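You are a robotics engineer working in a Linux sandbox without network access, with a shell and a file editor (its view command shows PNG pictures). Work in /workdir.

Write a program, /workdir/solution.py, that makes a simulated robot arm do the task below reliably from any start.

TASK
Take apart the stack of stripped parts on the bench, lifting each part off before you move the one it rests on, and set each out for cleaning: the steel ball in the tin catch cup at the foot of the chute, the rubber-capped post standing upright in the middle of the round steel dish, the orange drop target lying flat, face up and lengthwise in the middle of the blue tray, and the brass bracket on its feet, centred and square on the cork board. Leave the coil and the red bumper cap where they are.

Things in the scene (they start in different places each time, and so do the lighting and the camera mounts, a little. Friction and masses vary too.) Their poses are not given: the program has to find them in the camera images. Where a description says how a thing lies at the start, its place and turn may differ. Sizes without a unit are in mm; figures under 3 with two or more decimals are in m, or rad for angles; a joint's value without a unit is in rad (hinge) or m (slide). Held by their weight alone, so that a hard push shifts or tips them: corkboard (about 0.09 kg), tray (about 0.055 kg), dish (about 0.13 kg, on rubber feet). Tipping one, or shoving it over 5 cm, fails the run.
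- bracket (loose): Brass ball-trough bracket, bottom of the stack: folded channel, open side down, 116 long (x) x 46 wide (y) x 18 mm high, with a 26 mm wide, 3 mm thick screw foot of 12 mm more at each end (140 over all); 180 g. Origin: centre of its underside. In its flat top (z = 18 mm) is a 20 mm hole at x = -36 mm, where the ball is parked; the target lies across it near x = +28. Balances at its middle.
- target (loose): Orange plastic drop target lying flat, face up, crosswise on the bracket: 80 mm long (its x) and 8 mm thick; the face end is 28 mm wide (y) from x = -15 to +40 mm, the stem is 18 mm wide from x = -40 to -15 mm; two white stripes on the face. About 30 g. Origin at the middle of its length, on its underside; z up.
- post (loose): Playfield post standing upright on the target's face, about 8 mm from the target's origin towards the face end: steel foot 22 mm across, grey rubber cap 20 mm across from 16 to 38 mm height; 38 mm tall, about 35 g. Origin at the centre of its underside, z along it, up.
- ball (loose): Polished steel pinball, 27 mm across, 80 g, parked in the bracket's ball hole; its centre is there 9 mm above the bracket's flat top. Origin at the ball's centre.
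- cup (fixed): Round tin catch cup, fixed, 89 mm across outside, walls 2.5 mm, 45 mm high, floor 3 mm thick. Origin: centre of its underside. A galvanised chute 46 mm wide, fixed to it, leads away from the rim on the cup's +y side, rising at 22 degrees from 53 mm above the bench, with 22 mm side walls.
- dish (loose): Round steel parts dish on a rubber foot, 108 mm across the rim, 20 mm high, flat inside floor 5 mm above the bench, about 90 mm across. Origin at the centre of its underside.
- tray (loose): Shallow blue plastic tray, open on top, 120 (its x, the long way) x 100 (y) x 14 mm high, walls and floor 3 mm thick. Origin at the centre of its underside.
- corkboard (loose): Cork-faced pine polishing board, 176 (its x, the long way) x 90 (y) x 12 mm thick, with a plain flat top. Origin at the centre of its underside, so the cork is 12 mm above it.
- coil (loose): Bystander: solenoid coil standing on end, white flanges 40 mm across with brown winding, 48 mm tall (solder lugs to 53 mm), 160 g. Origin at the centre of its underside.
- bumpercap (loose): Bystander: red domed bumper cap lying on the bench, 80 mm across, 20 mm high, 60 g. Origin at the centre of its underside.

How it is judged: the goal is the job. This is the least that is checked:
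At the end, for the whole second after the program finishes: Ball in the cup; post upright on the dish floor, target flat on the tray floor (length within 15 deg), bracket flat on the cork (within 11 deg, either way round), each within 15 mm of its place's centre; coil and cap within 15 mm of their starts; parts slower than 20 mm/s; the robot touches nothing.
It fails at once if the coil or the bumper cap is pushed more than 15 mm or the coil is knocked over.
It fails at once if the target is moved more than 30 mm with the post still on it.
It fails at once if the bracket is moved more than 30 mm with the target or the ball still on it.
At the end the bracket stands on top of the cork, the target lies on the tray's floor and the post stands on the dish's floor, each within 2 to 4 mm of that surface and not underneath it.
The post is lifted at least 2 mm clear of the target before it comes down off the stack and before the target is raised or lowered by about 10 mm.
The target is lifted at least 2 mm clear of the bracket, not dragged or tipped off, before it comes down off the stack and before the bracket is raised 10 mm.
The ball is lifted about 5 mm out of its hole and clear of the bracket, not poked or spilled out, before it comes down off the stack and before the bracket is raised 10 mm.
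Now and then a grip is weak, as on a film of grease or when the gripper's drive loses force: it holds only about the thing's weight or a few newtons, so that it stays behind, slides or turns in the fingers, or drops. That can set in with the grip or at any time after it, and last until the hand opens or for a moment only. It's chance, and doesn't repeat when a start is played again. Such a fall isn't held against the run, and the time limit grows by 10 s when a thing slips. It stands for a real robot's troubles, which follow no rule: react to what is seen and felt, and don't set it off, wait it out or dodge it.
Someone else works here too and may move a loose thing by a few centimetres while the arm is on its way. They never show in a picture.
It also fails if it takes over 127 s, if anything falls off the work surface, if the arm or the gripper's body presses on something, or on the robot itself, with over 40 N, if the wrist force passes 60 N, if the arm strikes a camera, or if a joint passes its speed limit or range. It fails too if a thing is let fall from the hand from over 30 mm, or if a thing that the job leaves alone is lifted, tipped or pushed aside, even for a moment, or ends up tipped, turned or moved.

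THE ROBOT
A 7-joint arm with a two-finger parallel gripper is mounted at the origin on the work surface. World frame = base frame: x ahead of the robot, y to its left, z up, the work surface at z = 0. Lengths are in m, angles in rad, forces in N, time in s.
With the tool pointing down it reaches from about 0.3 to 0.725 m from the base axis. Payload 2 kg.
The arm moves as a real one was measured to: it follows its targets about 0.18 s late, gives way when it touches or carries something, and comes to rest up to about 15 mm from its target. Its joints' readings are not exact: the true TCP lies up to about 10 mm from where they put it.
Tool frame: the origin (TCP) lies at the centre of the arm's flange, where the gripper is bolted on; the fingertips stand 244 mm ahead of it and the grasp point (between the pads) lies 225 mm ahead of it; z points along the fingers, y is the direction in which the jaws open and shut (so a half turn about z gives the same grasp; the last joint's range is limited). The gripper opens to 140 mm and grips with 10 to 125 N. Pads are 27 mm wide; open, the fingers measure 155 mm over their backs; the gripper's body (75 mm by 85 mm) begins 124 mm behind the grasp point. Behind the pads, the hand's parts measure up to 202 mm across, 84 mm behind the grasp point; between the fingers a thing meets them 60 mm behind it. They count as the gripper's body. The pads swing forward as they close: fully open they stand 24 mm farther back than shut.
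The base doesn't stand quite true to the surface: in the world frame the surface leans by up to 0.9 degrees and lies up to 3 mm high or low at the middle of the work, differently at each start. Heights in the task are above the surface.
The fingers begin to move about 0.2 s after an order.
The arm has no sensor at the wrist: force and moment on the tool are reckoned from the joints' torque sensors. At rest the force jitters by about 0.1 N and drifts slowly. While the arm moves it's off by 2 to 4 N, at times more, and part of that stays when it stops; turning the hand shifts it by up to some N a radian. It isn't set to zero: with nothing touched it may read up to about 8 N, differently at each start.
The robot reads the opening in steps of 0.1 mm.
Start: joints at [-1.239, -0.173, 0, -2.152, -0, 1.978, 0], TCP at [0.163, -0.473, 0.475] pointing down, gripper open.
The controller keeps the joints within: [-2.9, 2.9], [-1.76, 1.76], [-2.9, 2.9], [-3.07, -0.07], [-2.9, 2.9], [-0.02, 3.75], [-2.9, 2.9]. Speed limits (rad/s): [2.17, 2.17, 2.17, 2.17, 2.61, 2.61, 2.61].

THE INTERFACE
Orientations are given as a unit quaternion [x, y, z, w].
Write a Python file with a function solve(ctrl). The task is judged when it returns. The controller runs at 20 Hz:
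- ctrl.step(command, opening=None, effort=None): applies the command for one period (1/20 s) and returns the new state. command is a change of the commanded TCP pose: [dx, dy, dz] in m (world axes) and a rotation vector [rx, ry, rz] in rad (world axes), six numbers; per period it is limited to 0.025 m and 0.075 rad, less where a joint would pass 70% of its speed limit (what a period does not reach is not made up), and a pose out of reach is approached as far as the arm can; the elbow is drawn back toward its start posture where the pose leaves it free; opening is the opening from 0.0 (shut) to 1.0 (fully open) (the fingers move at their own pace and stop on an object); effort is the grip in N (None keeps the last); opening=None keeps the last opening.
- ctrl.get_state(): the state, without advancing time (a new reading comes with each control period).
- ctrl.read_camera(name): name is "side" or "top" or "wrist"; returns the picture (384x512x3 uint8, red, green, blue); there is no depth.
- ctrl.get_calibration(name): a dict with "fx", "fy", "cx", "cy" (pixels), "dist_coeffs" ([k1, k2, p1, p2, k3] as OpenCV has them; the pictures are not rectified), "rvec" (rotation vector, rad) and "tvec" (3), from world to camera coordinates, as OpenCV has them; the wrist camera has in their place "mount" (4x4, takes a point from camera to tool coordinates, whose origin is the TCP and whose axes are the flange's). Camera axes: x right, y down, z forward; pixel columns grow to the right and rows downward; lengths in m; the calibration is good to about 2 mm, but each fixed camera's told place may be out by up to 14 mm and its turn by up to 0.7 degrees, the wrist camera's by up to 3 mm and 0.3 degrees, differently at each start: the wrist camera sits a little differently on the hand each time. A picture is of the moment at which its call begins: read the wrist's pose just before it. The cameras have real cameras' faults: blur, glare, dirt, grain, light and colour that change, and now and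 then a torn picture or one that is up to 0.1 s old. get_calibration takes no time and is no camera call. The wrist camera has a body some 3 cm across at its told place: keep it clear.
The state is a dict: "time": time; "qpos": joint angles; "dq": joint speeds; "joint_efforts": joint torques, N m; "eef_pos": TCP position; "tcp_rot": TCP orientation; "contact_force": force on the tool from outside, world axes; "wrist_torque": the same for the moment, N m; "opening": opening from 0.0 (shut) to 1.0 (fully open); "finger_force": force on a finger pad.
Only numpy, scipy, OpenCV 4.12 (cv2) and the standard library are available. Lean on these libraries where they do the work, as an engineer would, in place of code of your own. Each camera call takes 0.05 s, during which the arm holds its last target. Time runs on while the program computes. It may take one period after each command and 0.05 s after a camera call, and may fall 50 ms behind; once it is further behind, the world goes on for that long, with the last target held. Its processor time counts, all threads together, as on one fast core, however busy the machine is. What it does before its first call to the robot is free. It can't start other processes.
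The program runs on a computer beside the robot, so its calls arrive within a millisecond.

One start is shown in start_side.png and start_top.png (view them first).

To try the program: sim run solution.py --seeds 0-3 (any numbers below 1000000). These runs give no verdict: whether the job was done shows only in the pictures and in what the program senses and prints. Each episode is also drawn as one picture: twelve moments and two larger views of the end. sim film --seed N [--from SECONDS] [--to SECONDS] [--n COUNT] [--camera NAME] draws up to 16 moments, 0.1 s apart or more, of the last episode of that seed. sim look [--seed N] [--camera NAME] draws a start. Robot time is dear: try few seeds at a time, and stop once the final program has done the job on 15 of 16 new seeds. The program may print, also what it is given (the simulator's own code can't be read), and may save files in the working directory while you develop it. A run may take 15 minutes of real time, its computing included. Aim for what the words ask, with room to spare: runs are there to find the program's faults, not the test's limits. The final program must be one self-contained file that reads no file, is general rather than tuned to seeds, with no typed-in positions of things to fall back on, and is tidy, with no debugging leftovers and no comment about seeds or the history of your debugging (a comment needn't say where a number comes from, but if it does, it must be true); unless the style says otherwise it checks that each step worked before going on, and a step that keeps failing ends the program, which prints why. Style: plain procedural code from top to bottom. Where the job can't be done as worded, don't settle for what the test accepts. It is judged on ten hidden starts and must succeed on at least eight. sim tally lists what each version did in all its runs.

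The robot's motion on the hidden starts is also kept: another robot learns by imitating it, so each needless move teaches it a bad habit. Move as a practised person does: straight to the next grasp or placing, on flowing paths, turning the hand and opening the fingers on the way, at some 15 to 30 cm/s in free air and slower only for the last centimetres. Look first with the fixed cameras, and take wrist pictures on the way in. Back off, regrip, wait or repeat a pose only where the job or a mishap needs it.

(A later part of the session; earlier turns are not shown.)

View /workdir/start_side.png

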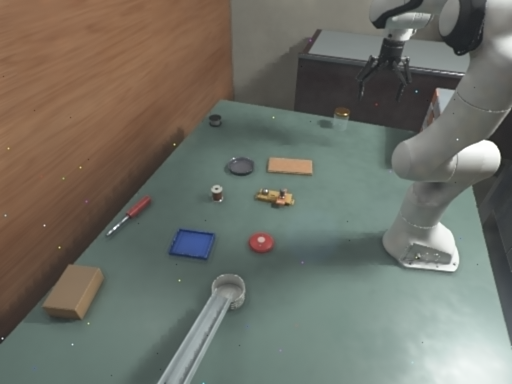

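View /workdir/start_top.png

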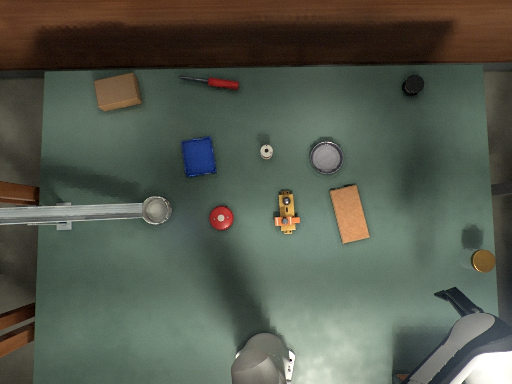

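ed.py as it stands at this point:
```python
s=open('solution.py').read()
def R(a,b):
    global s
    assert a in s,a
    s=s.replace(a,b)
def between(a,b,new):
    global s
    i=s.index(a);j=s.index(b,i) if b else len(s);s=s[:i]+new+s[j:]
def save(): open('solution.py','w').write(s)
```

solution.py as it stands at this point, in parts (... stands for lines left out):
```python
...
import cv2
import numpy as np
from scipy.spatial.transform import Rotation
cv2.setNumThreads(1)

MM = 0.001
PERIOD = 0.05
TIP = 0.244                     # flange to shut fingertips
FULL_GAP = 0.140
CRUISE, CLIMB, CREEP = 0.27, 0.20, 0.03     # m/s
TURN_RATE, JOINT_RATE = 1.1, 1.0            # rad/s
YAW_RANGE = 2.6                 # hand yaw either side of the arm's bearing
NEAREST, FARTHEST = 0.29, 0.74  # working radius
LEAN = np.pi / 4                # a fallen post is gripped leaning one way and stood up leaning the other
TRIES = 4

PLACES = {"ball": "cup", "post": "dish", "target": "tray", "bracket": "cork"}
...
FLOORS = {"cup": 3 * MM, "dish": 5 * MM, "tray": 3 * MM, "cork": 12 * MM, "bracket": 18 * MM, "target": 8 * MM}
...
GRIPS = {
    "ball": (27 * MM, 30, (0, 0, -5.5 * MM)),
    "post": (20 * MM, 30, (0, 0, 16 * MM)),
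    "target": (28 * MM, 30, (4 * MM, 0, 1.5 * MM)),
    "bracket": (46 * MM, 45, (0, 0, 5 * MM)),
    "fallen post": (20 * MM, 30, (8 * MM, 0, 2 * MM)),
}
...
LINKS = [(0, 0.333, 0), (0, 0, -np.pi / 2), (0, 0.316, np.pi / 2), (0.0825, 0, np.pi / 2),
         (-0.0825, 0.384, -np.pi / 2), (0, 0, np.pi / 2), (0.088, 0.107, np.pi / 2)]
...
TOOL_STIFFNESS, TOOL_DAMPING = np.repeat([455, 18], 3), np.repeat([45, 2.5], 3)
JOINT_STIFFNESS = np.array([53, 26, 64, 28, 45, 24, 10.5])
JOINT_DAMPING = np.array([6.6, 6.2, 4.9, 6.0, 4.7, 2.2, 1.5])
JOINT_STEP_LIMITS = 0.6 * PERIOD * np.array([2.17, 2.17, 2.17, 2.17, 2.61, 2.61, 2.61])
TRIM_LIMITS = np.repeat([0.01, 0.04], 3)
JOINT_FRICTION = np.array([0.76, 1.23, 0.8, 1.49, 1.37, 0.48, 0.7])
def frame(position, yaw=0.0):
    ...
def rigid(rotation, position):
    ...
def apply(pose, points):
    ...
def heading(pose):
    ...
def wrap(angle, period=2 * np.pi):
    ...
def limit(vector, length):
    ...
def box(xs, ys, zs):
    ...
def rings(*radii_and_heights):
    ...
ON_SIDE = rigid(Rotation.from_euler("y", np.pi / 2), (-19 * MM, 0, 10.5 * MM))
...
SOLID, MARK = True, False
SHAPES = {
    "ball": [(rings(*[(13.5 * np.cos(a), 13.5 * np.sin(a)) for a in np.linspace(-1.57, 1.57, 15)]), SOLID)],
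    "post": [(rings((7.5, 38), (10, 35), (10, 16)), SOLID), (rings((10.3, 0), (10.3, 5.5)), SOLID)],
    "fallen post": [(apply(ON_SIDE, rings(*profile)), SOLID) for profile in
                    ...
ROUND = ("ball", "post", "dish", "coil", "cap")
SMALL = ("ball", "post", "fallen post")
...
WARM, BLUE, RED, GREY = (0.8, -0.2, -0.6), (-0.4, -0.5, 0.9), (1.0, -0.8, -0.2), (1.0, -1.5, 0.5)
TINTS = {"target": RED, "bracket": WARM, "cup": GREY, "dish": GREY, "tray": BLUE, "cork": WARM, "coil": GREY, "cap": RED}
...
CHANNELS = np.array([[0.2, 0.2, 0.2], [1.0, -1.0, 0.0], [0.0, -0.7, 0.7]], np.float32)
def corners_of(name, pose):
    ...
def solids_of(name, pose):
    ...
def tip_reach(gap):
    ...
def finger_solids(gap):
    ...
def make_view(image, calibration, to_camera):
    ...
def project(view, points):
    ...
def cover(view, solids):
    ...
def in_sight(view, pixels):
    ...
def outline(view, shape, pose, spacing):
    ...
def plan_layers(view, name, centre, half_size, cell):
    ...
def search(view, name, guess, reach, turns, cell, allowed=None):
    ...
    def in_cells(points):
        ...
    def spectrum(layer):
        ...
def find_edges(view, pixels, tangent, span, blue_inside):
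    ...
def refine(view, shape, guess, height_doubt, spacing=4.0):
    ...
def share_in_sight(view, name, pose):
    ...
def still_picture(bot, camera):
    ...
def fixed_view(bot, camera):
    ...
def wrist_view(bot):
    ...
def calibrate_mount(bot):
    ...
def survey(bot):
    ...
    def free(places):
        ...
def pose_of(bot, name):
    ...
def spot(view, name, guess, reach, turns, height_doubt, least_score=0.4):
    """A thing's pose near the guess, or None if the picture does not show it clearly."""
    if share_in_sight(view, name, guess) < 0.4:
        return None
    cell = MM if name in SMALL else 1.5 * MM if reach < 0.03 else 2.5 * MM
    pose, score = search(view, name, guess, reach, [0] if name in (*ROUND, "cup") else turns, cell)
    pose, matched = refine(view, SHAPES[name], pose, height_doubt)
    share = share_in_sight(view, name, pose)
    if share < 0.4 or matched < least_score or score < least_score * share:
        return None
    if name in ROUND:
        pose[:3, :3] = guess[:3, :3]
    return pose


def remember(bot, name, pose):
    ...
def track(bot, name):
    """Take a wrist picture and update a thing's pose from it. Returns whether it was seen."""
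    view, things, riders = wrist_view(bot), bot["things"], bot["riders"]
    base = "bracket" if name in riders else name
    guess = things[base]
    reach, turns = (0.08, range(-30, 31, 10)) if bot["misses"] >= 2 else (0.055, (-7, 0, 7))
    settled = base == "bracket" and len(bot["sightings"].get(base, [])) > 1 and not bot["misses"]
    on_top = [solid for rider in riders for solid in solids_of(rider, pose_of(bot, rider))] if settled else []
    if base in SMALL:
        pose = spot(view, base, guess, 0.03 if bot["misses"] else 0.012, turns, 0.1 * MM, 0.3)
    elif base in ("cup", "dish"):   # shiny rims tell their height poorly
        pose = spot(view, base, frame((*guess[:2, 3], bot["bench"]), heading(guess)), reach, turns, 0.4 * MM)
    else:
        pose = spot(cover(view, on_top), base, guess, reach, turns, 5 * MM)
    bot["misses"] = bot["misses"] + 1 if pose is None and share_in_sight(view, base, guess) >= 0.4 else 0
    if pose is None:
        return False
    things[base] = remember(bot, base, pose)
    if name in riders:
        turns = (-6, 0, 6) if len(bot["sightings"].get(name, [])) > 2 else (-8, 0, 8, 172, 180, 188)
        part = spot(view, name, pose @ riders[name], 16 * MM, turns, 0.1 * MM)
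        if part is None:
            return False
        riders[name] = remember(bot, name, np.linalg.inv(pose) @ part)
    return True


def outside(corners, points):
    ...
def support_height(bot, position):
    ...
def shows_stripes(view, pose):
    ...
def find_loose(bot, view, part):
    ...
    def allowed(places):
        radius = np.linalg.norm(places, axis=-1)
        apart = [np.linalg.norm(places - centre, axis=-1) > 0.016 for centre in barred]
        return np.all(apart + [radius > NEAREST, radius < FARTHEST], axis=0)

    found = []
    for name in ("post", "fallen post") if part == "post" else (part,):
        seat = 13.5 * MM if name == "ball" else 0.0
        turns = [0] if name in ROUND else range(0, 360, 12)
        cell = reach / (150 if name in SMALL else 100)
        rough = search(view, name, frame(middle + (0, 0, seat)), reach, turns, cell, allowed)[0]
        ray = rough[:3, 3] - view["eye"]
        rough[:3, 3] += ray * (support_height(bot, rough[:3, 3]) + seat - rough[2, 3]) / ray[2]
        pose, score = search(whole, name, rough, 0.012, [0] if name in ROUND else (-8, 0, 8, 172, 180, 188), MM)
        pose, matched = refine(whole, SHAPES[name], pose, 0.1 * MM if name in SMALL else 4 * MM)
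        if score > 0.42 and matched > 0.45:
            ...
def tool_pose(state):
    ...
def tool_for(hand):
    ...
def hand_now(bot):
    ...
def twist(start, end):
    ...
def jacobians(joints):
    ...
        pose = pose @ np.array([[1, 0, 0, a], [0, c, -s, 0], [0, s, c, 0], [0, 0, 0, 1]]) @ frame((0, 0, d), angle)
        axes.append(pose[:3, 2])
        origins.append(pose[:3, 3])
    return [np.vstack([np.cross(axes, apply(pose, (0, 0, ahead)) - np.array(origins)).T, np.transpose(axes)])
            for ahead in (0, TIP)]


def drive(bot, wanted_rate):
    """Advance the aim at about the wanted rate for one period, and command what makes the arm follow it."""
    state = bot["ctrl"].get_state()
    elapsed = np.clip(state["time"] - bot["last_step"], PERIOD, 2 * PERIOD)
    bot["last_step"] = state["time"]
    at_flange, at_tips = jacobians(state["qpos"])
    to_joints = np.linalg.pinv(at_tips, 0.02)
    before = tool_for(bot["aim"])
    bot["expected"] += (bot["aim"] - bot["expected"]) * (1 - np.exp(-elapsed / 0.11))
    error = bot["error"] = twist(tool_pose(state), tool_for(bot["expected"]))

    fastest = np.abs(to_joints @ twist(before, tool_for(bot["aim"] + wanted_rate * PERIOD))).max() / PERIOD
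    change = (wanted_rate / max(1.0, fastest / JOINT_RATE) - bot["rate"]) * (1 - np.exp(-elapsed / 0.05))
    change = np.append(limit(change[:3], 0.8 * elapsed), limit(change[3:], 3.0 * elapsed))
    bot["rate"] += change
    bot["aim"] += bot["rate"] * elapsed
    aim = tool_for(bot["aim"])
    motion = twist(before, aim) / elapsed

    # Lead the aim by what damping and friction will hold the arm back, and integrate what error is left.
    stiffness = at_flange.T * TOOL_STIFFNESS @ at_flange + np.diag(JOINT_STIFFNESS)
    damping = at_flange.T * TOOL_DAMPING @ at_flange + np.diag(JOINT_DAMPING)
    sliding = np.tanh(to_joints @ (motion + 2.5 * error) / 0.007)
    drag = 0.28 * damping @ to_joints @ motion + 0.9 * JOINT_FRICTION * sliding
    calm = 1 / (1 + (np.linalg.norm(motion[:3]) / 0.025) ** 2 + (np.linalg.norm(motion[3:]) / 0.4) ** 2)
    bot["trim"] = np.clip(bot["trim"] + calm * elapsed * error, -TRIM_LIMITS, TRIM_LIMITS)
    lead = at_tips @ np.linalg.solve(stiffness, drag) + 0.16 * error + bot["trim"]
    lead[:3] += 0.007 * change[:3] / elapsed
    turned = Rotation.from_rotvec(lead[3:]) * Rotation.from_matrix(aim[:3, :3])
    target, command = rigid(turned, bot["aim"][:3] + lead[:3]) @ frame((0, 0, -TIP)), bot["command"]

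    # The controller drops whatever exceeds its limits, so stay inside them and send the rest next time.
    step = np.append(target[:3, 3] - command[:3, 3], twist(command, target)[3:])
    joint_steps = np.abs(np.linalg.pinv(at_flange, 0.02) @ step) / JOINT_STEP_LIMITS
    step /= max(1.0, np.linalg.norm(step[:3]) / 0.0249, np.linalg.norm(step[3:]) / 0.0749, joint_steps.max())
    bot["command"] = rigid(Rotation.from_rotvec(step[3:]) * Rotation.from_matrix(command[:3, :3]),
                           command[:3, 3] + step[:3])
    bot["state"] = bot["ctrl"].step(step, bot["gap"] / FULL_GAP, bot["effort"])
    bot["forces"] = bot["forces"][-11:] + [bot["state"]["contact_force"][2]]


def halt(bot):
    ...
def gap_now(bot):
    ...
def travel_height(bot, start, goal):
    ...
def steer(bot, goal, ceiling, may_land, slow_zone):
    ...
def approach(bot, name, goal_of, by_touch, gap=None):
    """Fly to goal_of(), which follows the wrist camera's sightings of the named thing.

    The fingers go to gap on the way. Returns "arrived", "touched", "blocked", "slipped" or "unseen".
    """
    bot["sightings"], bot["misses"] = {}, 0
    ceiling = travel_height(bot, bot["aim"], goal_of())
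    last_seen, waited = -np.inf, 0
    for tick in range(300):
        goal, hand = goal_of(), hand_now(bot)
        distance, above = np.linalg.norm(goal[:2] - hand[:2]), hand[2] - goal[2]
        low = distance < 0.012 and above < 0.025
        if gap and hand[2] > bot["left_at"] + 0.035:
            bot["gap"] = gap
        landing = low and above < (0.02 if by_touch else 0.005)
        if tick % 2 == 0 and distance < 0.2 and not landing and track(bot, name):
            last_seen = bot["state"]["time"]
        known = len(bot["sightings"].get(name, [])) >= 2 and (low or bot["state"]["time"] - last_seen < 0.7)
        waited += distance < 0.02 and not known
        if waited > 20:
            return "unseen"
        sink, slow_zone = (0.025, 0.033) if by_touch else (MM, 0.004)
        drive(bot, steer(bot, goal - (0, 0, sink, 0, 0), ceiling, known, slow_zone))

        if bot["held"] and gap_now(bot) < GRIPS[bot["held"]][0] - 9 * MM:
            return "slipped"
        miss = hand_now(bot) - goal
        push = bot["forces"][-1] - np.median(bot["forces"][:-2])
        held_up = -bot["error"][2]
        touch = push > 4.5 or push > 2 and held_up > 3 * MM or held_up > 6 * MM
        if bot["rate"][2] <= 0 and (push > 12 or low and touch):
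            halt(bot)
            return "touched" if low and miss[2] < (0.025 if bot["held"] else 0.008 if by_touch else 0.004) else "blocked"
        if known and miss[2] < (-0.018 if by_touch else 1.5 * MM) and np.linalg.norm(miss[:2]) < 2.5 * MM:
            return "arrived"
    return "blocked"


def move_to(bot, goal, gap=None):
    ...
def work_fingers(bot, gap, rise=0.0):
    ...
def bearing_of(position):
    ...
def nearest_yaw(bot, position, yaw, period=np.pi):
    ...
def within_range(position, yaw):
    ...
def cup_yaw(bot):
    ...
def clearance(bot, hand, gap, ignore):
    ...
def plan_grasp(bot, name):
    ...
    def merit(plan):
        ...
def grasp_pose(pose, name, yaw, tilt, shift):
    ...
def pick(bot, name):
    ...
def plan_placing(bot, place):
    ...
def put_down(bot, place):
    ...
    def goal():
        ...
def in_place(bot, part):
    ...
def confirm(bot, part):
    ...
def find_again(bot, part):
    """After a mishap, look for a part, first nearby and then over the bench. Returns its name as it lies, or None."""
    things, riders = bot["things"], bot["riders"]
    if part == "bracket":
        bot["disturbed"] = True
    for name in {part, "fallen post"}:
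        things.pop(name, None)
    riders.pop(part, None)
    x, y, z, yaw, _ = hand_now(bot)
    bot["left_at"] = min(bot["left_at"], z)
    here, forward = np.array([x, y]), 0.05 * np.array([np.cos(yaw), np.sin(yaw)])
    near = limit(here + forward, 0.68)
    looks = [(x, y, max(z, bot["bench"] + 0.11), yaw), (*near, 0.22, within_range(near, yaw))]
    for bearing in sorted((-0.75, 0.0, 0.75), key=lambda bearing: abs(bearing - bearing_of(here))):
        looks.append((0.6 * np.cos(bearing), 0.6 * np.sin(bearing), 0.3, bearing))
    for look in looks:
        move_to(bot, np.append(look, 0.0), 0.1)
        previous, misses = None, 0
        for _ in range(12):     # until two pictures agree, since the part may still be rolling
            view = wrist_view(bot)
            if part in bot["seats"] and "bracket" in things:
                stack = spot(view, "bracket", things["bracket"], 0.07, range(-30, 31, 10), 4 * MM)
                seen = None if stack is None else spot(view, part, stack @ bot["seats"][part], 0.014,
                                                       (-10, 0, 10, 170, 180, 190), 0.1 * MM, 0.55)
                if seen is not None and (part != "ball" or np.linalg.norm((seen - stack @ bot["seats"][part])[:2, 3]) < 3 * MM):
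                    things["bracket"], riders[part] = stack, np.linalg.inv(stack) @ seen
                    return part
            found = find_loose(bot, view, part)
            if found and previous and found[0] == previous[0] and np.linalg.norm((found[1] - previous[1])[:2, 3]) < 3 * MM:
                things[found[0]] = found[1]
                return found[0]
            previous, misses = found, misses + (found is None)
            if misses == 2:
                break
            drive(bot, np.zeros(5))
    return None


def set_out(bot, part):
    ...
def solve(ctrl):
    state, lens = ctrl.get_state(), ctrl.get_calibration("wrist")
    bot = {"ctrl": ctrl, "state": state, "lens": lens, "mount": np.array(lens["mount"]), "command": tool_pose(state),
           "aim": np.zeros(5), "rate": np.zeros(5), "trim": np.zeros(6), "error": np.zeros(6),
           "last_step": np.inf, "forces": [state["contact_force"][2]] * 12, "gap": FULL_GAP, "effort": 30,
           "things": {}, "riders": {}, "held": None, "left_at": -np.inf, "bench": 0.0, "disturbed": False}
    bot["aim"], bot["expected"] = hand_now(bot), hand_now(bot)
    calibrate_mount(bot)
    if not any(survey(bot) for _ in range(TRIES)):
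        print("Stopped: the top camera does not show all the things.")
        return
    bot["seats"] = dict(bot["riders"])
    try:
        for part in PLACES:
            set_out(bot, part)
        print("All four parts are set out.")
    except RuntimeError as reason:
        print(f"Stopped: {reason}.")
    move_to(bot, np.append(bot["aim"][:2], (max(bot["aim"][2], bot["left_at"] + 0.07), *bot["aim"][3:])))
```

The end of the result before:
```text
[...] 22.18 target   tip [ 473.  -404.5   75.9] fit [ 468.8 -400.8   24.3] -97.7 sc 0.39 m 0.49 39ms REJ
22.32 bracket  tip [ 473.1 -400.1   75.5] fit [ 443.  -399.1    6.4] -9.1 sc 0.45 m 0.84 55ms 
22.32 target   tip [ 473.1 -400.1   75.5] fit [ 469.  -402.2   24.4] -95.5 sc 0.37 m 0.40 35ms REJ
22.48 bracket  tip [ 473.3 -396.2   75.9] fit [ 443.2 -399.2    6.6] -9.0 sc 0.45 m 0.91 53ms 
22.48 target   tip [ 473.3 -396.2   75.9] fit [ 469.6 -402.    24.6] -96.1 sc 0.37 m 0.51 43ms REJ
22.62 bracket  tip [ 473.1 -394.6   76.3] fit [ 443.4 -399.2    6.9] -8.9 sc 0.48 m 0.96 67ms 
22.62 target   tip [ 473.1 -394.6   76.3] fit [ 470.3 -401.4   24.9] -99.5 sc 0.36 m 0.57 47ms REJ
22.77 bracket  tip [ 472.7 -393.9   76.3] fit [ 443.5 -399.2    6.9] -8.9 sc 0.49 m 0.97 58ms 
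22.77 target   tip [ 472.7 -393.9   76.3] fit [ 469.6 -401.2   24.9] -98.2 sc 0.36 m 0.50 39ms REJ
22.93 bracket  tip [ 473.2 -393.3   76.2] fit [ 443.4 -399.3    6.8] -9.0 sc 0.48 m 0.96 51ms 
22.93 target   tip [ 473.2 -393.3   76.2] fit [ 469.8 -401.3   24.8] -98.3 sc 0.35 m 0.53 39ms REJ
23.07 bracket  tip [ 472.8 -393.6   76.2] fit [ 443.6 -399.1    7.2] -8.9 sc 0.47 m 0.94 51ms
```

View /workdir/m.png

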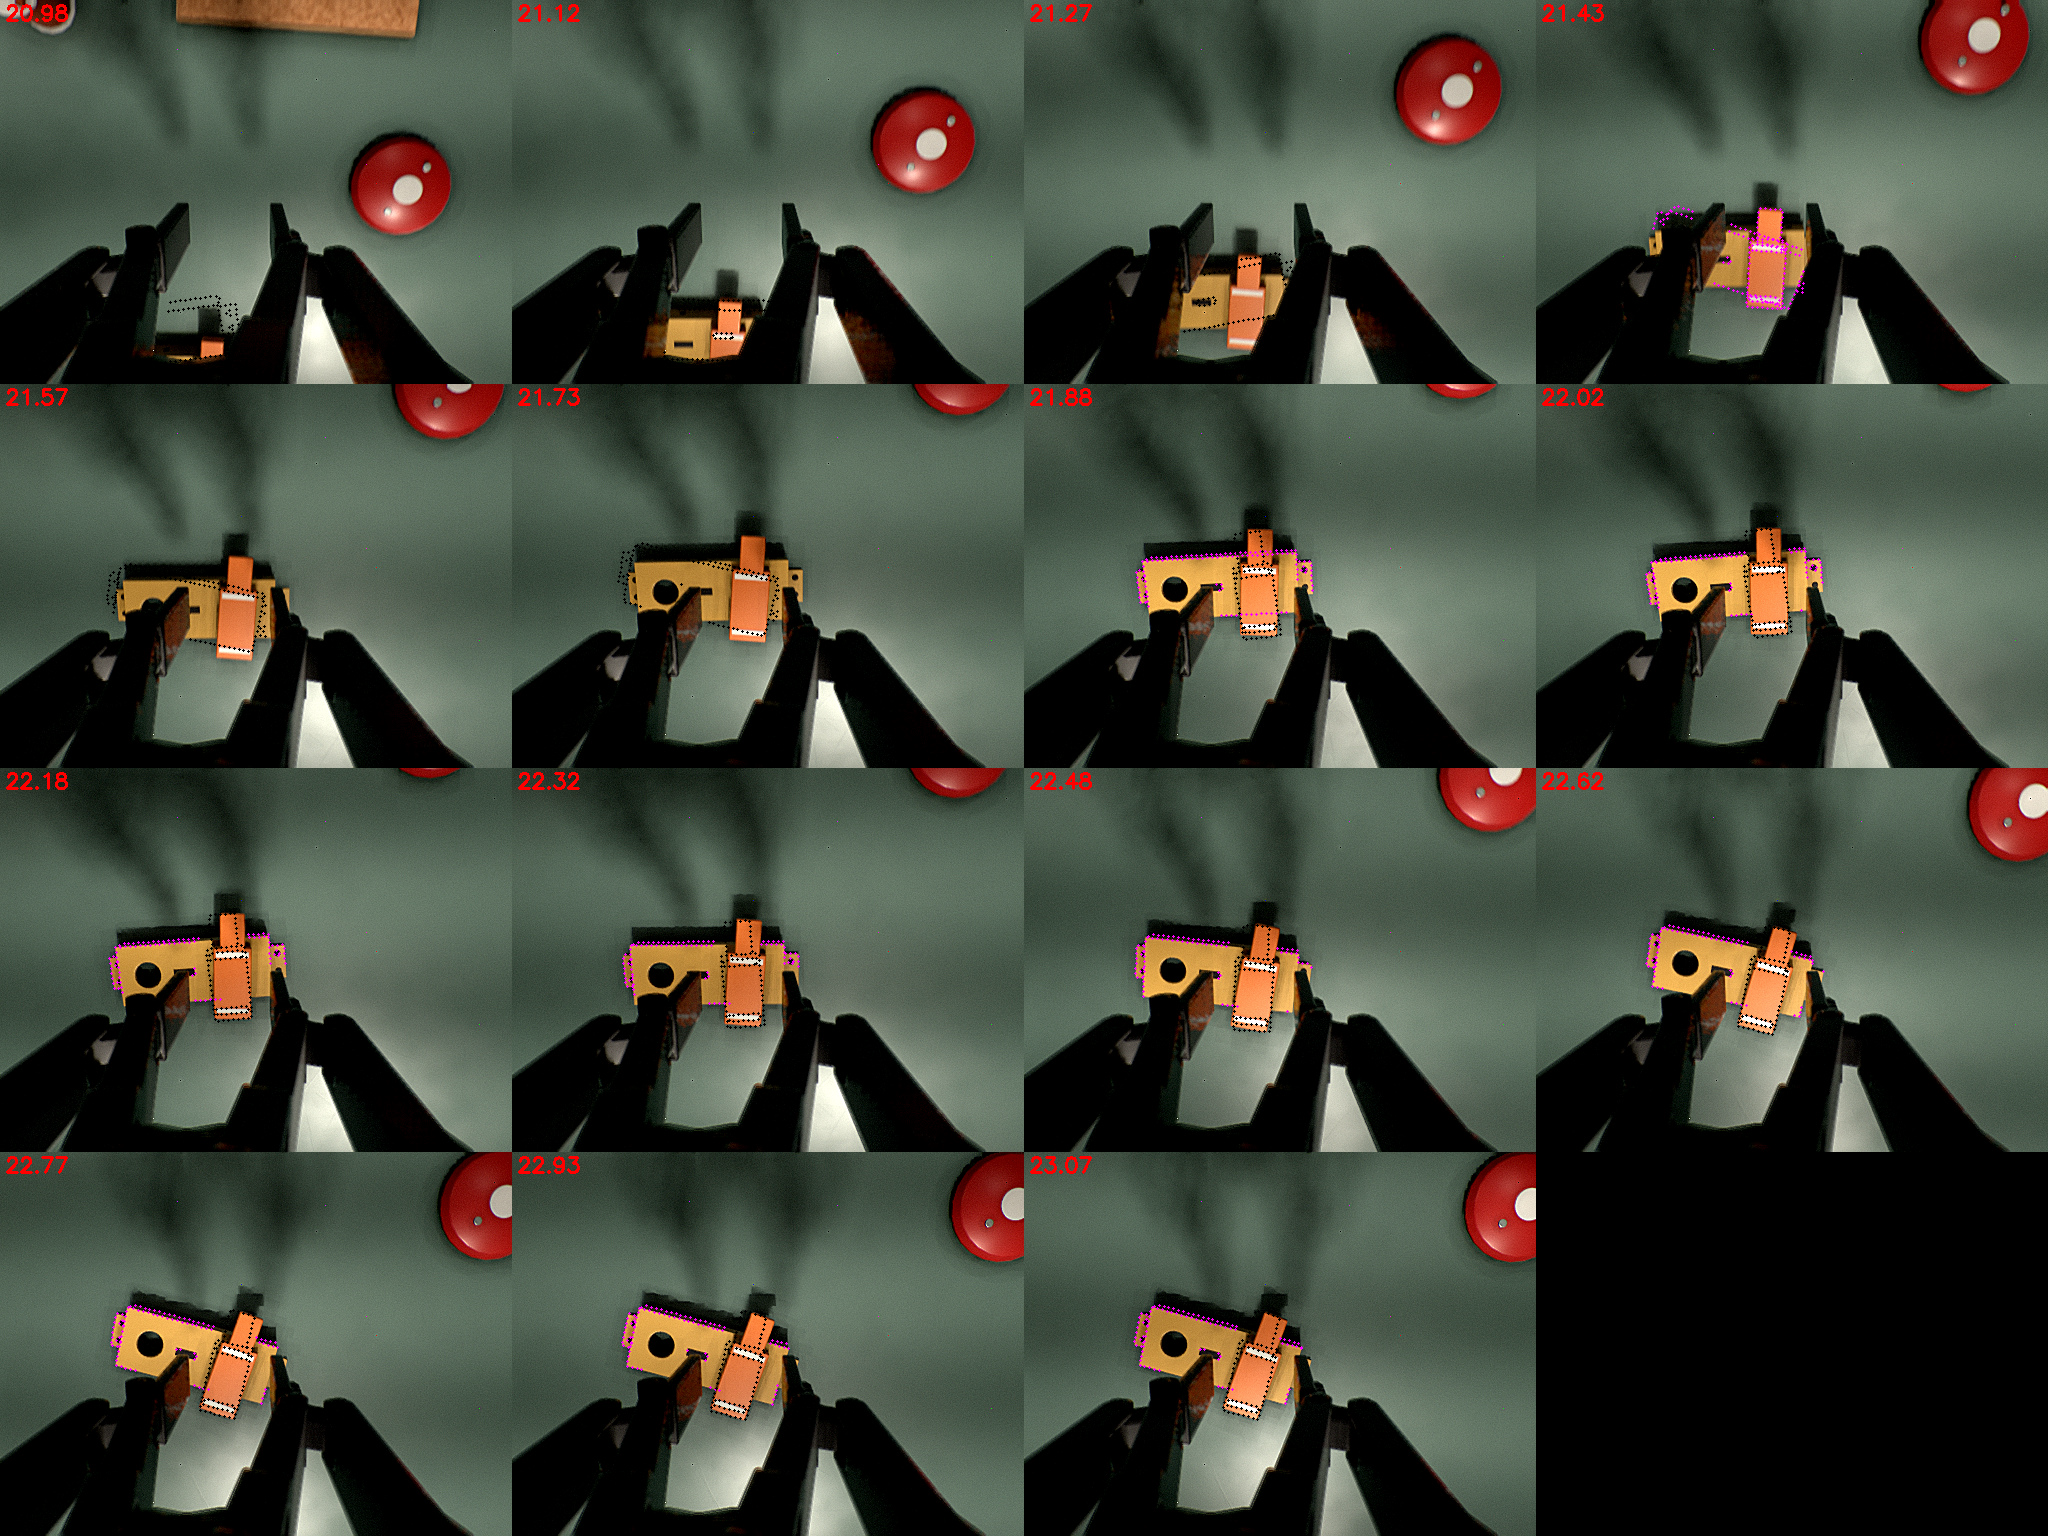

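```bash
cd /workdir; python3 - <<'E'
from ed import *
R('TURN_RATE, JOINT_RATE = 1.1, 1.0            # rad/s','TURN_RATE = 1.3                 # rad/s')
R('def drive(bot, wanted_rate):\n    """Advance the aim at about the wanted rate for one period, and command what makes the arm follow it."""','''def drive(bot, wanted_rate, pace=1.0):
    """Advance the aim at about the wanted rate for one period, and command what makes the arm follow it.

    Pace is the share of the periods that carry a command; the others go to pictures.
    """''')
R('''    fastest = np.abs(to_joints @ twist(before, tool_for(bot["aim"] + wanted_rate * PERIOD))).max() / PERIOD
    change = (wanted_rate / max(1.0, fastest / JOINT_RATE) - bot["rate"])''','''    wanted = to_joints @ twist(before, tool_for(bot["aim"] + wanted_rate * PERIOD))
    overload = np.abs(wanted / JOINT_STEP_LIMITS).max() / (0.88 * pace)
    change = (wanted_rate / max(1.0, overload) - bot["rate"])''')
R('''    step /= max(1.0, np.linalg.norm(step[:3]) / 0.0249, np.linalg.norm(step[3:]) / 0.0749, joint_steps.max())
''','''    excess = max(1.0, np.linalg.norm(step[:3]) / 0.0249, np.linalg.norm(step[3:]) / 0.0749, joint_steps.max())
    step, bot["behind"] = step / excess, excess > 1.1
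''')
R('"disturbed": False}','"disturbed": False,\n           "behind": False}')
between('        landing = low and','        if known and miss','''        landing = low and above < (0.02 if by_touch else 0.005)
        looking = distance < 0.2 and abs(goal[3] - hand[3]) < 0.75 and not landing
        if looking and tick % 2 == 0 and not bot["behind"] and track(bot, name):
            last_seen = bot["state"]["time"]
        known = len(bot["sightings"].get(name, [])) >= 2 and (low or bot["state"]["time"] - last_seen < 0.7)
        waited += looking and distance < 0.02 and not known
        if waited > 20:
            return "unseen"
        sink, slow_zone = (0.025, 0.033) if by_touch else (MM, 0.004)
        drive(bot, steer(bot, goal - (0, 0, sink, 0, 0), ceiling, known, slow_zone), 2 / 3 if looking else 1.0)

        if bot["held"] and gap_now(bot) < GRIPS[bot["held"]][0] - 9 * MM:
            return "slipped"
        miss = hand_now(bot) - goal
        push = np.array(bot["forces"][-2:]) - np.median(bot["forces"][:-2])
        held_up = -bot["error"][2] if hand[2] - hand_now(bot)[2] < 0.6 * MM else 0.0
        touch = push[1] > 5 or push.min() > 3.2 or push[1] > 2 and held_up > 3 * MM or held_up > 7 * MM
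        if bot["rate"][2] <= 0 and (push[1] > 12 or low and touch):
            halt(bot)
            return "touched" if low and miss[2] < (0.025 if bot["held"] else 0.008 if by_touch else 0.004) else "blocked"
''')
R('''    if share < 0.4 or matched < least_score or score < least_score * share:''','''    least_matched = least_score if name in (*ROUND, *SMALL, "cup") else 0.62     # shiny things lose more edges
    if share < 0.4 or matched < least_matched or score < least_score * share:''')
R('share_in_sight(view, base, guess) >= 0.4 else 0','share_in_sight(view, base, guess) > 0.5 else 0')
R('''        turns = (-6, 0, 6) if len(bot["sightings"].get(name, [])) > 2 else (-8, 0, 8, 172, 180, 188)
        part = spot(view, name, pose @ riders[name], 16 * MM, turns, 0.1 * MM)''','''        known = len(bot["sightings"].get(name, [])) > 2
        seat, turns = (riders[name], (-6, 0, 6)) if known else (bot["seats"][name], (-9, 0, 9, 171, 180, 189))
        part = spot(view, name, pose @ seat, 18 * MM, turns, 0.1 * MM)''')
R('''    elif base in ("cup", "dish"):   # shiny rims tell their height poorly''','''    elif base in ("cup", "dish", "cork"):   # their outlines tell their height poorly''')
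R('> 0.016 for centre','> 0.02 for centre')
R('if score > 0.42 and matched > 0.45:','if score > {"ball": 0.5, "post": 0.33}.get(name, 0.42) and matched > (0.45 if name == "fallen post" else 0.55):')
R('bot["bench"] + 0.11','bot["bench"] + 0.1')
save()
E
cat > an5.py <<'E'
import pickle,glob,numpy as np,solution as S
for f in sorted(glob.glob('d/r?????*.pkl')):
    D=pickle.load(open(f,'rb'));st=D['steps'];F=np.array([s[0]['contact_force'][2] for s in st]);z=np.array([S.apply(S.tool_pose(s[0]),(0,0,.244))[2] for s in st]);o=[]
    for i in range(30,len(st)):
        if st[i][5]!=st[i-1][5] and 0 in (st[i][5],st[i-1][5]):
            ks=[k for k in range(max(12,i-30),i) if 0.003<z[k]-z[i]<.025 and z[k]<z[k-3]]
            if ks: P=np.array([F[k-1:k+1]-np.median(F[k-11:k-1]) for k in ks]);o.append('%.1f/%.1f'%(P[:,1].max(),P.min(1).max()))
    print(f,*o)
E
python3 an5.py
for x in "ball 1.6 18" "target 1.0 19" "bracket 1.1 20" "post 1.5 21"; do set -- $x; echo "{\"drop\":\"$1\",\"after\":$2}" > cfg.json; sim run dev.py --seeds $3 | grep -v "grip \|WEAK"; done; rm cfg.json
```

```text
d/r113292.pkl 3.1/1.2 2.1/1.5 0.6/0.6 -0.0/-0.2 0.8/-0.2 1.5/1.5 0.8/-0.3 1.1/0.7 0.3/-0.4
d/r18384.pkl 0.6/0.3
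d/r34484.pkl 1.4/0.3 0.3/0.3 0.4/0.4 1.0/-0.1 -0.3/-0.9 0.2/-0.2 0.1/0.1 1.3/0.7 1.2/0.6
d/r76599.pkl 0.4/-0.2 1.2/-0.7 0.1/-0.9 0.9/0.6 0.2/-0.4 0.9/-0.3 1.0/-0.7 0.5/0.5
d/r76805.pkl 1.1/1.1 0.5/-0.0 2.1/1.9 0.7/-0.2 0.5/0.5 -0.1/-0.6 0.4/0.4 1.0/0.6
d/r79665.pkl 1.1/-0.8 4.0/3.2 0.4/-0.2 2.3/1.7 0.8/0.5 1.8/0.6 0.4/-0.2 0.9/0.9
d/r88483.pkl 1.3/0.9 0.5/0.2 0.1/-0.6 1.1/0.9 1.0/0.5 0.5/0.3 1.7/0.5 2.3/1.6 1.1/-0.6 0.8/0.6 1.5/0.0 0.2/-0.3
d/r96579.pkl -0.3/-0.3 1.4/-0.5 0.6/-0.2 0.0/-0.5 1.5/1.1 0.3/-0.3 0.3/-0.4 0.4/-0.3
d/r981239.pkl 0.2/-0.5 -0.6/-0.7 1.5/0.2 1.8/0.5 0.4/-1.3 -0.1/-0.1 0.3/-0.2 0.5/0.2
d/r98361.pkl 1.6/0.8 1.3/0.5 1.8/0.1 0.3/-0.2 0.3/-0.2 0.7/0.5 1.0/0.7 -0.1/-0.9
d/r989718.pkl 0.7/-0.0 2.3/1.7 0.1/-0.9 0.5/-0.0 0.4/-0.2 0.4/0.4 1.3/0.6 0.8/0.5
d/r99745.pkl 0.1/0.1 0.6/0.2 -0.1/-0.2 1.7/1.5 1.7/0.2 1.8/-0.3 0.1/0.1 0.3/-0.2
seed 18: ran (28.63 s, 0.18 s of it while the program computed)
  peaks (forces smoothed over 0.04 s; joint_speed as a share of its limit): {'wrist_N': 10.89, 'joint_speed': 0.52}; upsets: ['dish was moved 35 mm at 2.8 s']
  printed:
    mount [ 1.4 -0.8 -3.2] 0.77
      4.22 ball     arrived  err mm [0.8 0.2 1. ] yaw -0.3 tilt -0.1 n=7 goal [ 0.583  0.15   0.028 -1.653  0.   ]
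       injected drop at 6.53 [ 0.393  0.345  0.089 -1.652 -0.006]
      6.92 cup      slipped  err mm [ 3.1 -3.3 18.6] yaw -0.4 tilt -0.2 n=8 goal [ 0.392  0.348  0.016 -1.653  0.   ]
    Looking again: the ball slipped from the fingers.
      7.78    loose ('ball', array([392.1, 351.8,  20.5]), 0) {'score': 0.59, 'matched': 0.65}
      7.88    loose ('ball', array([392.2, 351.8,  20.6]), -1) {'score': 0.64, 'matched': 0.71}
     10.38 post     arrived  err mm [ 0.3 -0.2  1.2] yaw -0.1 tilt 0.1 n=6 goal [ 0.614  0.209  0.049 -0.333  0.   ]
     12.88 dish     touched  err mm [ 0.3 -0.3 -2.8] yaw -0.0 tilt 0.1 n=7 goal [ 0.466  0.192  0.028 -0.333  0.   ]
     13.48    confirm None [(0.37, 0.66), (0.62, 0.95)] [0.2 0.8 4.4] 71.5
     15.38 target   arrived  err mm [ 0.7 -0.3  0.5] yaw 0.1 tilt 0.0 n=6 goal [ 0.611  0.209  0.026 -0.371  0.   ]
     19.23 tray     touched  err mm [0.9 1.2 1.3] yaw 0.2 tilt -0.1 n=8 goal [ 0.6   -0.313  0.01   0.141  0.   ]
     19.83    confirm None [(1.27, 0.95), (0.76, 0.98)] [ 0.  -0.6  3.8] -0.0
     22.73 bracket  arrived  err mm [ 1.1 -1.3 -0.1] yaw -0.4 tilt -0.0 n=7 goal [0.596 0.184 0.01  1.245 0.   ]
     26.18 cork     touched  err mm [ 0.8 -0.  -2.1] yaw 0.2 tilt -0.1 n=7 goal [ 0.557 -0.186  0.021  0.048  0.   ]
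     26.78    confirm None [(0.77, 1.0), (0.66, 0.97)] [ 0.2 -1.2 12.4] 0.1
    All four parts are set out.
    /workdir/d/r133928.pkl t=27.3
seed 18 drawn, picture: /workdir/pics/film_20_18.png
1 run
seed 19: ran (35.41 s, 0.26 s of it while the program computed)
  peaks (forces smoothed over 0.04 s; joint_speed as a share of its limit): {'wrist_N': 8.67, 'joint_speed': 0.53}
  printed:
    mount [0.4 1.  0.3] 1.0
      4.47 ball     arrived  err mm [ 1.3 -0.2  0.7] yaw -0.3 tilt -0.1 n=7 goal [ 0.566  0.215  0.026 -1.607  0.   ]
      7.53 cup      touched  err mm [ 1.3 -1.1 -4.2] yaw -0.3 tilt -0.1 n=7 goal [ 0.379  0.288  0.014 -1.607  0.   ]
     11.22 post     arrived  err mm [1.3 0.2 0.4] yaw 0.2 tilt -0.0 n=7 goal [0.519 0.261 0.049 0.944 0.   ]
     14.72 dish     touched  err mm [ 1.9  0.4 -3.3] yaw 0.3 tilt -0.1 n=7 goal [ 0.497 -0.138  0.028  0.944  0.   ]
     15.32    confirm None [(0.39, 0.67), (0.58, 0.53)] [ 4.2 -1.7 -2. ] -34.3
     17.93 target   arrived  err mm [-1.1 -0.7  0.3] yaw -0.1 tilt 0.0 n=6 goal [0.517 0.258 0.027 0.962 0.   ]
       injected drop at 19.62 [0.512 0.052 0.078 0.097 0.003]
     19.98 tray     slipped  err mm [ 13.1 336.   66.8] yaw 0.2 tilt 0.1 n=0 goal [ 0.494 -0.378  0.011 -0.028  0.   ]
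    Looking again: the target slipped from the fingers.
     21.02    loose ('target', array([510.8,  16.4,   5. ]), 0) {'score': 0.84, 'matched': 0.96}
     21.12    loose ('target', array([510.8,  16.5,   4.7]), 0) {'score': 0.88, 'matched': 0.96}
     22.68 target   touched  err mm [ 0.5 -0.9 -1.2] yaw 0.2 tilt -0.0 n=6 goal [0.516 0.02  0.003 0.002 0.   ]
     26.23 tray     touched  err mm [2.2 0.1 0. ] yaw 0.0 tilt -0.4 n=6 goal [ 0.482 -0.403  0.004 -0.037  0.   ]
     26.83    confirm None [(1.07, 0.83), (0.7, 0.8)] [-0.9 -2.3  8.1] -0.4
     30.33 bracket  arrived  err mm [-1.8 -0.7  0.9] yaw -0.4 tilt 0.2 n=9 goal [ 0.536  0.237  0.012 -0.616  0.   ]
     32.83 cork     touched  err mm [-0.9 -0.  -3.3] yaw -0.0 tilt 0.2 n=5 goal [0.416 0.126 0.024 0.026 0.   ]
     33.43    confirm None [(0.66, 0.97), (0.65, 0.96)] [ 0.6 -0.9 12.5] 0.2
    All four parts are set out.
    /workdir/d/r149938.pkl t=34.0
seed 19 drawn, picture: /workdir/pics/film_21_19.png
1 run
seed 20: ran (34.48 s, 0.33 s of it while the program computed)
  peaks (forces smoothed over 0.04 s; joint_speed as a share of its limit): {'wrist_N': 9.77, 'joint_speed': 0.55}; upsets: ['dish was moved 26 mm at 1.5 s']
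  printed:
    mount [ 0.1 -0.5 -1.1] 0.94
      3.25 ball     arrived  err mm [-2.3  0.2  0.5] yaw -0.3 tilt 0.2 n=8 goal [ 0.537 -0.118  0.028 -1.346  0.   ]
      7.50 cup      touched  err mm [ 2.5 -2.  -4.3] yaw -0.1 tilt -0.5 n=6 goal [ 0.469  0.381  0.015 -1.346  0.   ]
     11.95 post     arrived  err mm [0.8 1.1 0.3] yaw 0.3 tilt 0.1 n=7 goal [ 0.492 -0.168  0.047 -0.547  0.   ]
     15.05 dish     touched  err mm [ 2.1 -0.1  2.9] yaw 0.1 tilt -0.2 n=5 goal [ 0.523 -0.385  0.026 -0.547  0.   ]
     15.65    confirm None [(0.44, 0.86), (0.71, 0.88)] [ 0.7 -2.7  4.7] 60.7
     17.35 target   arrived  err mm [-1.1 -0.5  0.7] yaw -0.3 tilt 0.1 n=9 goal [ 0.497 -0.17   0.024 -0.498  0.   ]
     20.75 tray     touched  err mm [ 1.3 -1.   1.6] yaw -0.1 tilt -0.3 n=8 goal [ 0.596  0.227  0.005 -0.14   0.   ]
     21.35    confirm None [(1.22, 0.95), (0.73, 0.97)] [ 0.4 -0.6  4.3] -6.4
     24.15 bracket  arrived  err mm [-0.2 -1.4  1.4] yaw 0.1 tilt 0.1 n=10 goal [ 0.521 -0.141  0.01   1.059  0.   ]
       injected drop at 26.00 [ 0.67  -0.187  0.072  0.345 -0.003]
     26.45 cork     slipped  err mm [-1.1  0.9 27.5] yaw 0.5 tilt 0.0 n=4 goal [ 0.692 -0.188  0.023  0.285  0.   ]
    Looking again: the bracket slipped from the fingers.
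     27.20    loose None {'score': 0.34, 'matched': 0.3}
     27.37    loose None {'score': 0.33, 'matched': 0.41}
     28.62    loose ('bracket', array([ 674.3, -191.8,   22.3]), -164) {'score': 0.52, 'matched': 1.0}
     28.80    loose ('bracket', array([ 674.4, -191.7,   22.1]), -163) {'score': 0.51, 'matched': 1.0}
     30.58 bracket  arrived  err mm [-0.8 -0.7  0.4] yaw 0.1 tilt 0.1 n=10 goal [ 0.674 -0.185  0.026  0.297  0.   ]
     32.03 cork     touched  err mm [-0.4  0.9  3.7] yaw 0.0 tilt -0.0 n=4 goal [ 0.693 -0.187  0.022  0.288  0.   ]
     32.63    confirm None [(0.76, 0.99), (0.7, 0.97)] [ 0.3  1.3 13.1] -0.1
    All four parts are set out.
    /workdir/d/r166989.pkl t=33.2
seed 20 drawn, picture: /workdir/pics/film_22_20.png
1 run
seed 21: ran (43.21 s, 0.81 s of it while the program computed)
  peaks (forces smoothed over 0.04 s; joint_speed as a share of its limit): {'wrist_N': 8.27, 'joint_speed': 0.51}
  printed:
    mount [-1.  -0.7 -1.4] 1.0
      3.13 ball     arrived  err mm [0.8 0.5 1.1] yaw -0.1 tilt -0.0 n=10 goal [ 0.553 -0.347  0.028 -1.464  0.   ]
      7.98 cup      touched  err mm [ 1. -2. -4.] yaw -0.2 tilt -0.3 n=7 goal [ 0.526  0.313  0.016 -1.464  0.   ]
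     12.53 post     arrived  err mm [ 0.2 -0.2  0.6] yaw 0.2 tilt -0.0 n=6 goal [ 0.494 -0.325  0.049 -1.824  0.   ]
       injected drop at 14.78 [ 0.572  0.015  0.099 -1.822  0.002]
     15.23 dish     slipped  err mm [-6.5 -8.1 52. ] yaw 0.1 tilt -0.0 n=4 goal [ 0.597  0.115  0.027 -1.824  0.   ]
    Looking again: the post slipped from the fingers.
     16.08    loose None {'score': 0.17, 'matched': 0.49}
     16.18    loose ('fallen post', array([540.9,  30.1,   6.9]), -21) {'score': 0.68, 'matched': 0.45}
     16.28    loose None {'score': 0.61, 'matched': 0.36}
     17.55    loose ('fallen post', array([536.3,  23.7,   6.9]), -25) {'score': 0.69, 'matched': 0.51}
     17.77    loose ('fallen post', array([537.8,  24.5,   6.9]), -24) {'score': 0.68, 'matched': 0.63}
     20.09 fallen post touched  err mm [ 0.6  0.1 -4.9] yaw -0.2 tilt -0.0 n=2 goal [ 0.548  0.027  0.009 -0.345  0.   ]
     22.74 dish     touched  err mm [ 0.1 -0.4 -2.4] yaw 0.2 tilt -0.0 n=5 goal [ 0.596  0.108  0.012 -1.651  0.   ]
    Looking again: the post is lying on its side.
     23.89    loose ('post', array([597.1, 130.4,   9. ]), -1) {'score': 0.56, 'matched': 0.42}
     24.08    loose ('post', array([597.1, 129.9,   8. ]), 1) {'score': 0.55, 'matched': 0.4}
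     25.27 post     arrived  err mm [-0.4 -0.1  1.2] yaw -0.2 tilt 0.1 n=3 goal [ 0.597  0.131  0.024 -1.651  0.   ]
     27.22 dish     touched  err mm [ 0.1  0.6 -4.1] yaw -0.0 tilt -0.0 n=5 goal [ 0.594  0.116  0.027 -1.651  0.   ]
     28.27    confirm None [(0.29, 0.55), (0.76, 0.84)] [-3.8  4.1  4.4] 0.7
     31.37 target   arrived  err mm [-0.5 -0.6  1.1] yaw 0.2 tilt 0.1 n=6 goal [ 0.492 -0.328  0.026 -1.813  0.   ]
     34.42 tray     touched  err mm [-0.4 -1.6  6.5] yaw -0.0 tilt 0.0 n=6 goal [ 0.544 -0.127  0.009  0.107  0.   ]
     35.02    confirm None [(1.19, 0.87), (0.69, 0.94)] [-1.4 -2.6  6.4] -0.1
     36.97 bracket  arrived  err mm [-0.7 -2.1  1.2] yaw 0.3 tilt 0.0 n=10 goal [ 0.525 -0.338  0.011 -0.241  0.   ]
     40.62 cork     touched  err mm [-0.7  0.5 -3.5] yaw -0.0 tilt 0.2 n=7 goal [ 0.414  0.146  0.024 -0.238  0.   ]
     41.22    confirm None [(0.67, 0.94), (0.68, 0.96)] [ 2.1 -2.2 12.8] -0.8
    All four parts are set out.
    /workdir/d/r185327.pkl t=41.9
seed 21 drawn, picture: /workdir/pics/film_23_21.png
1 run
```

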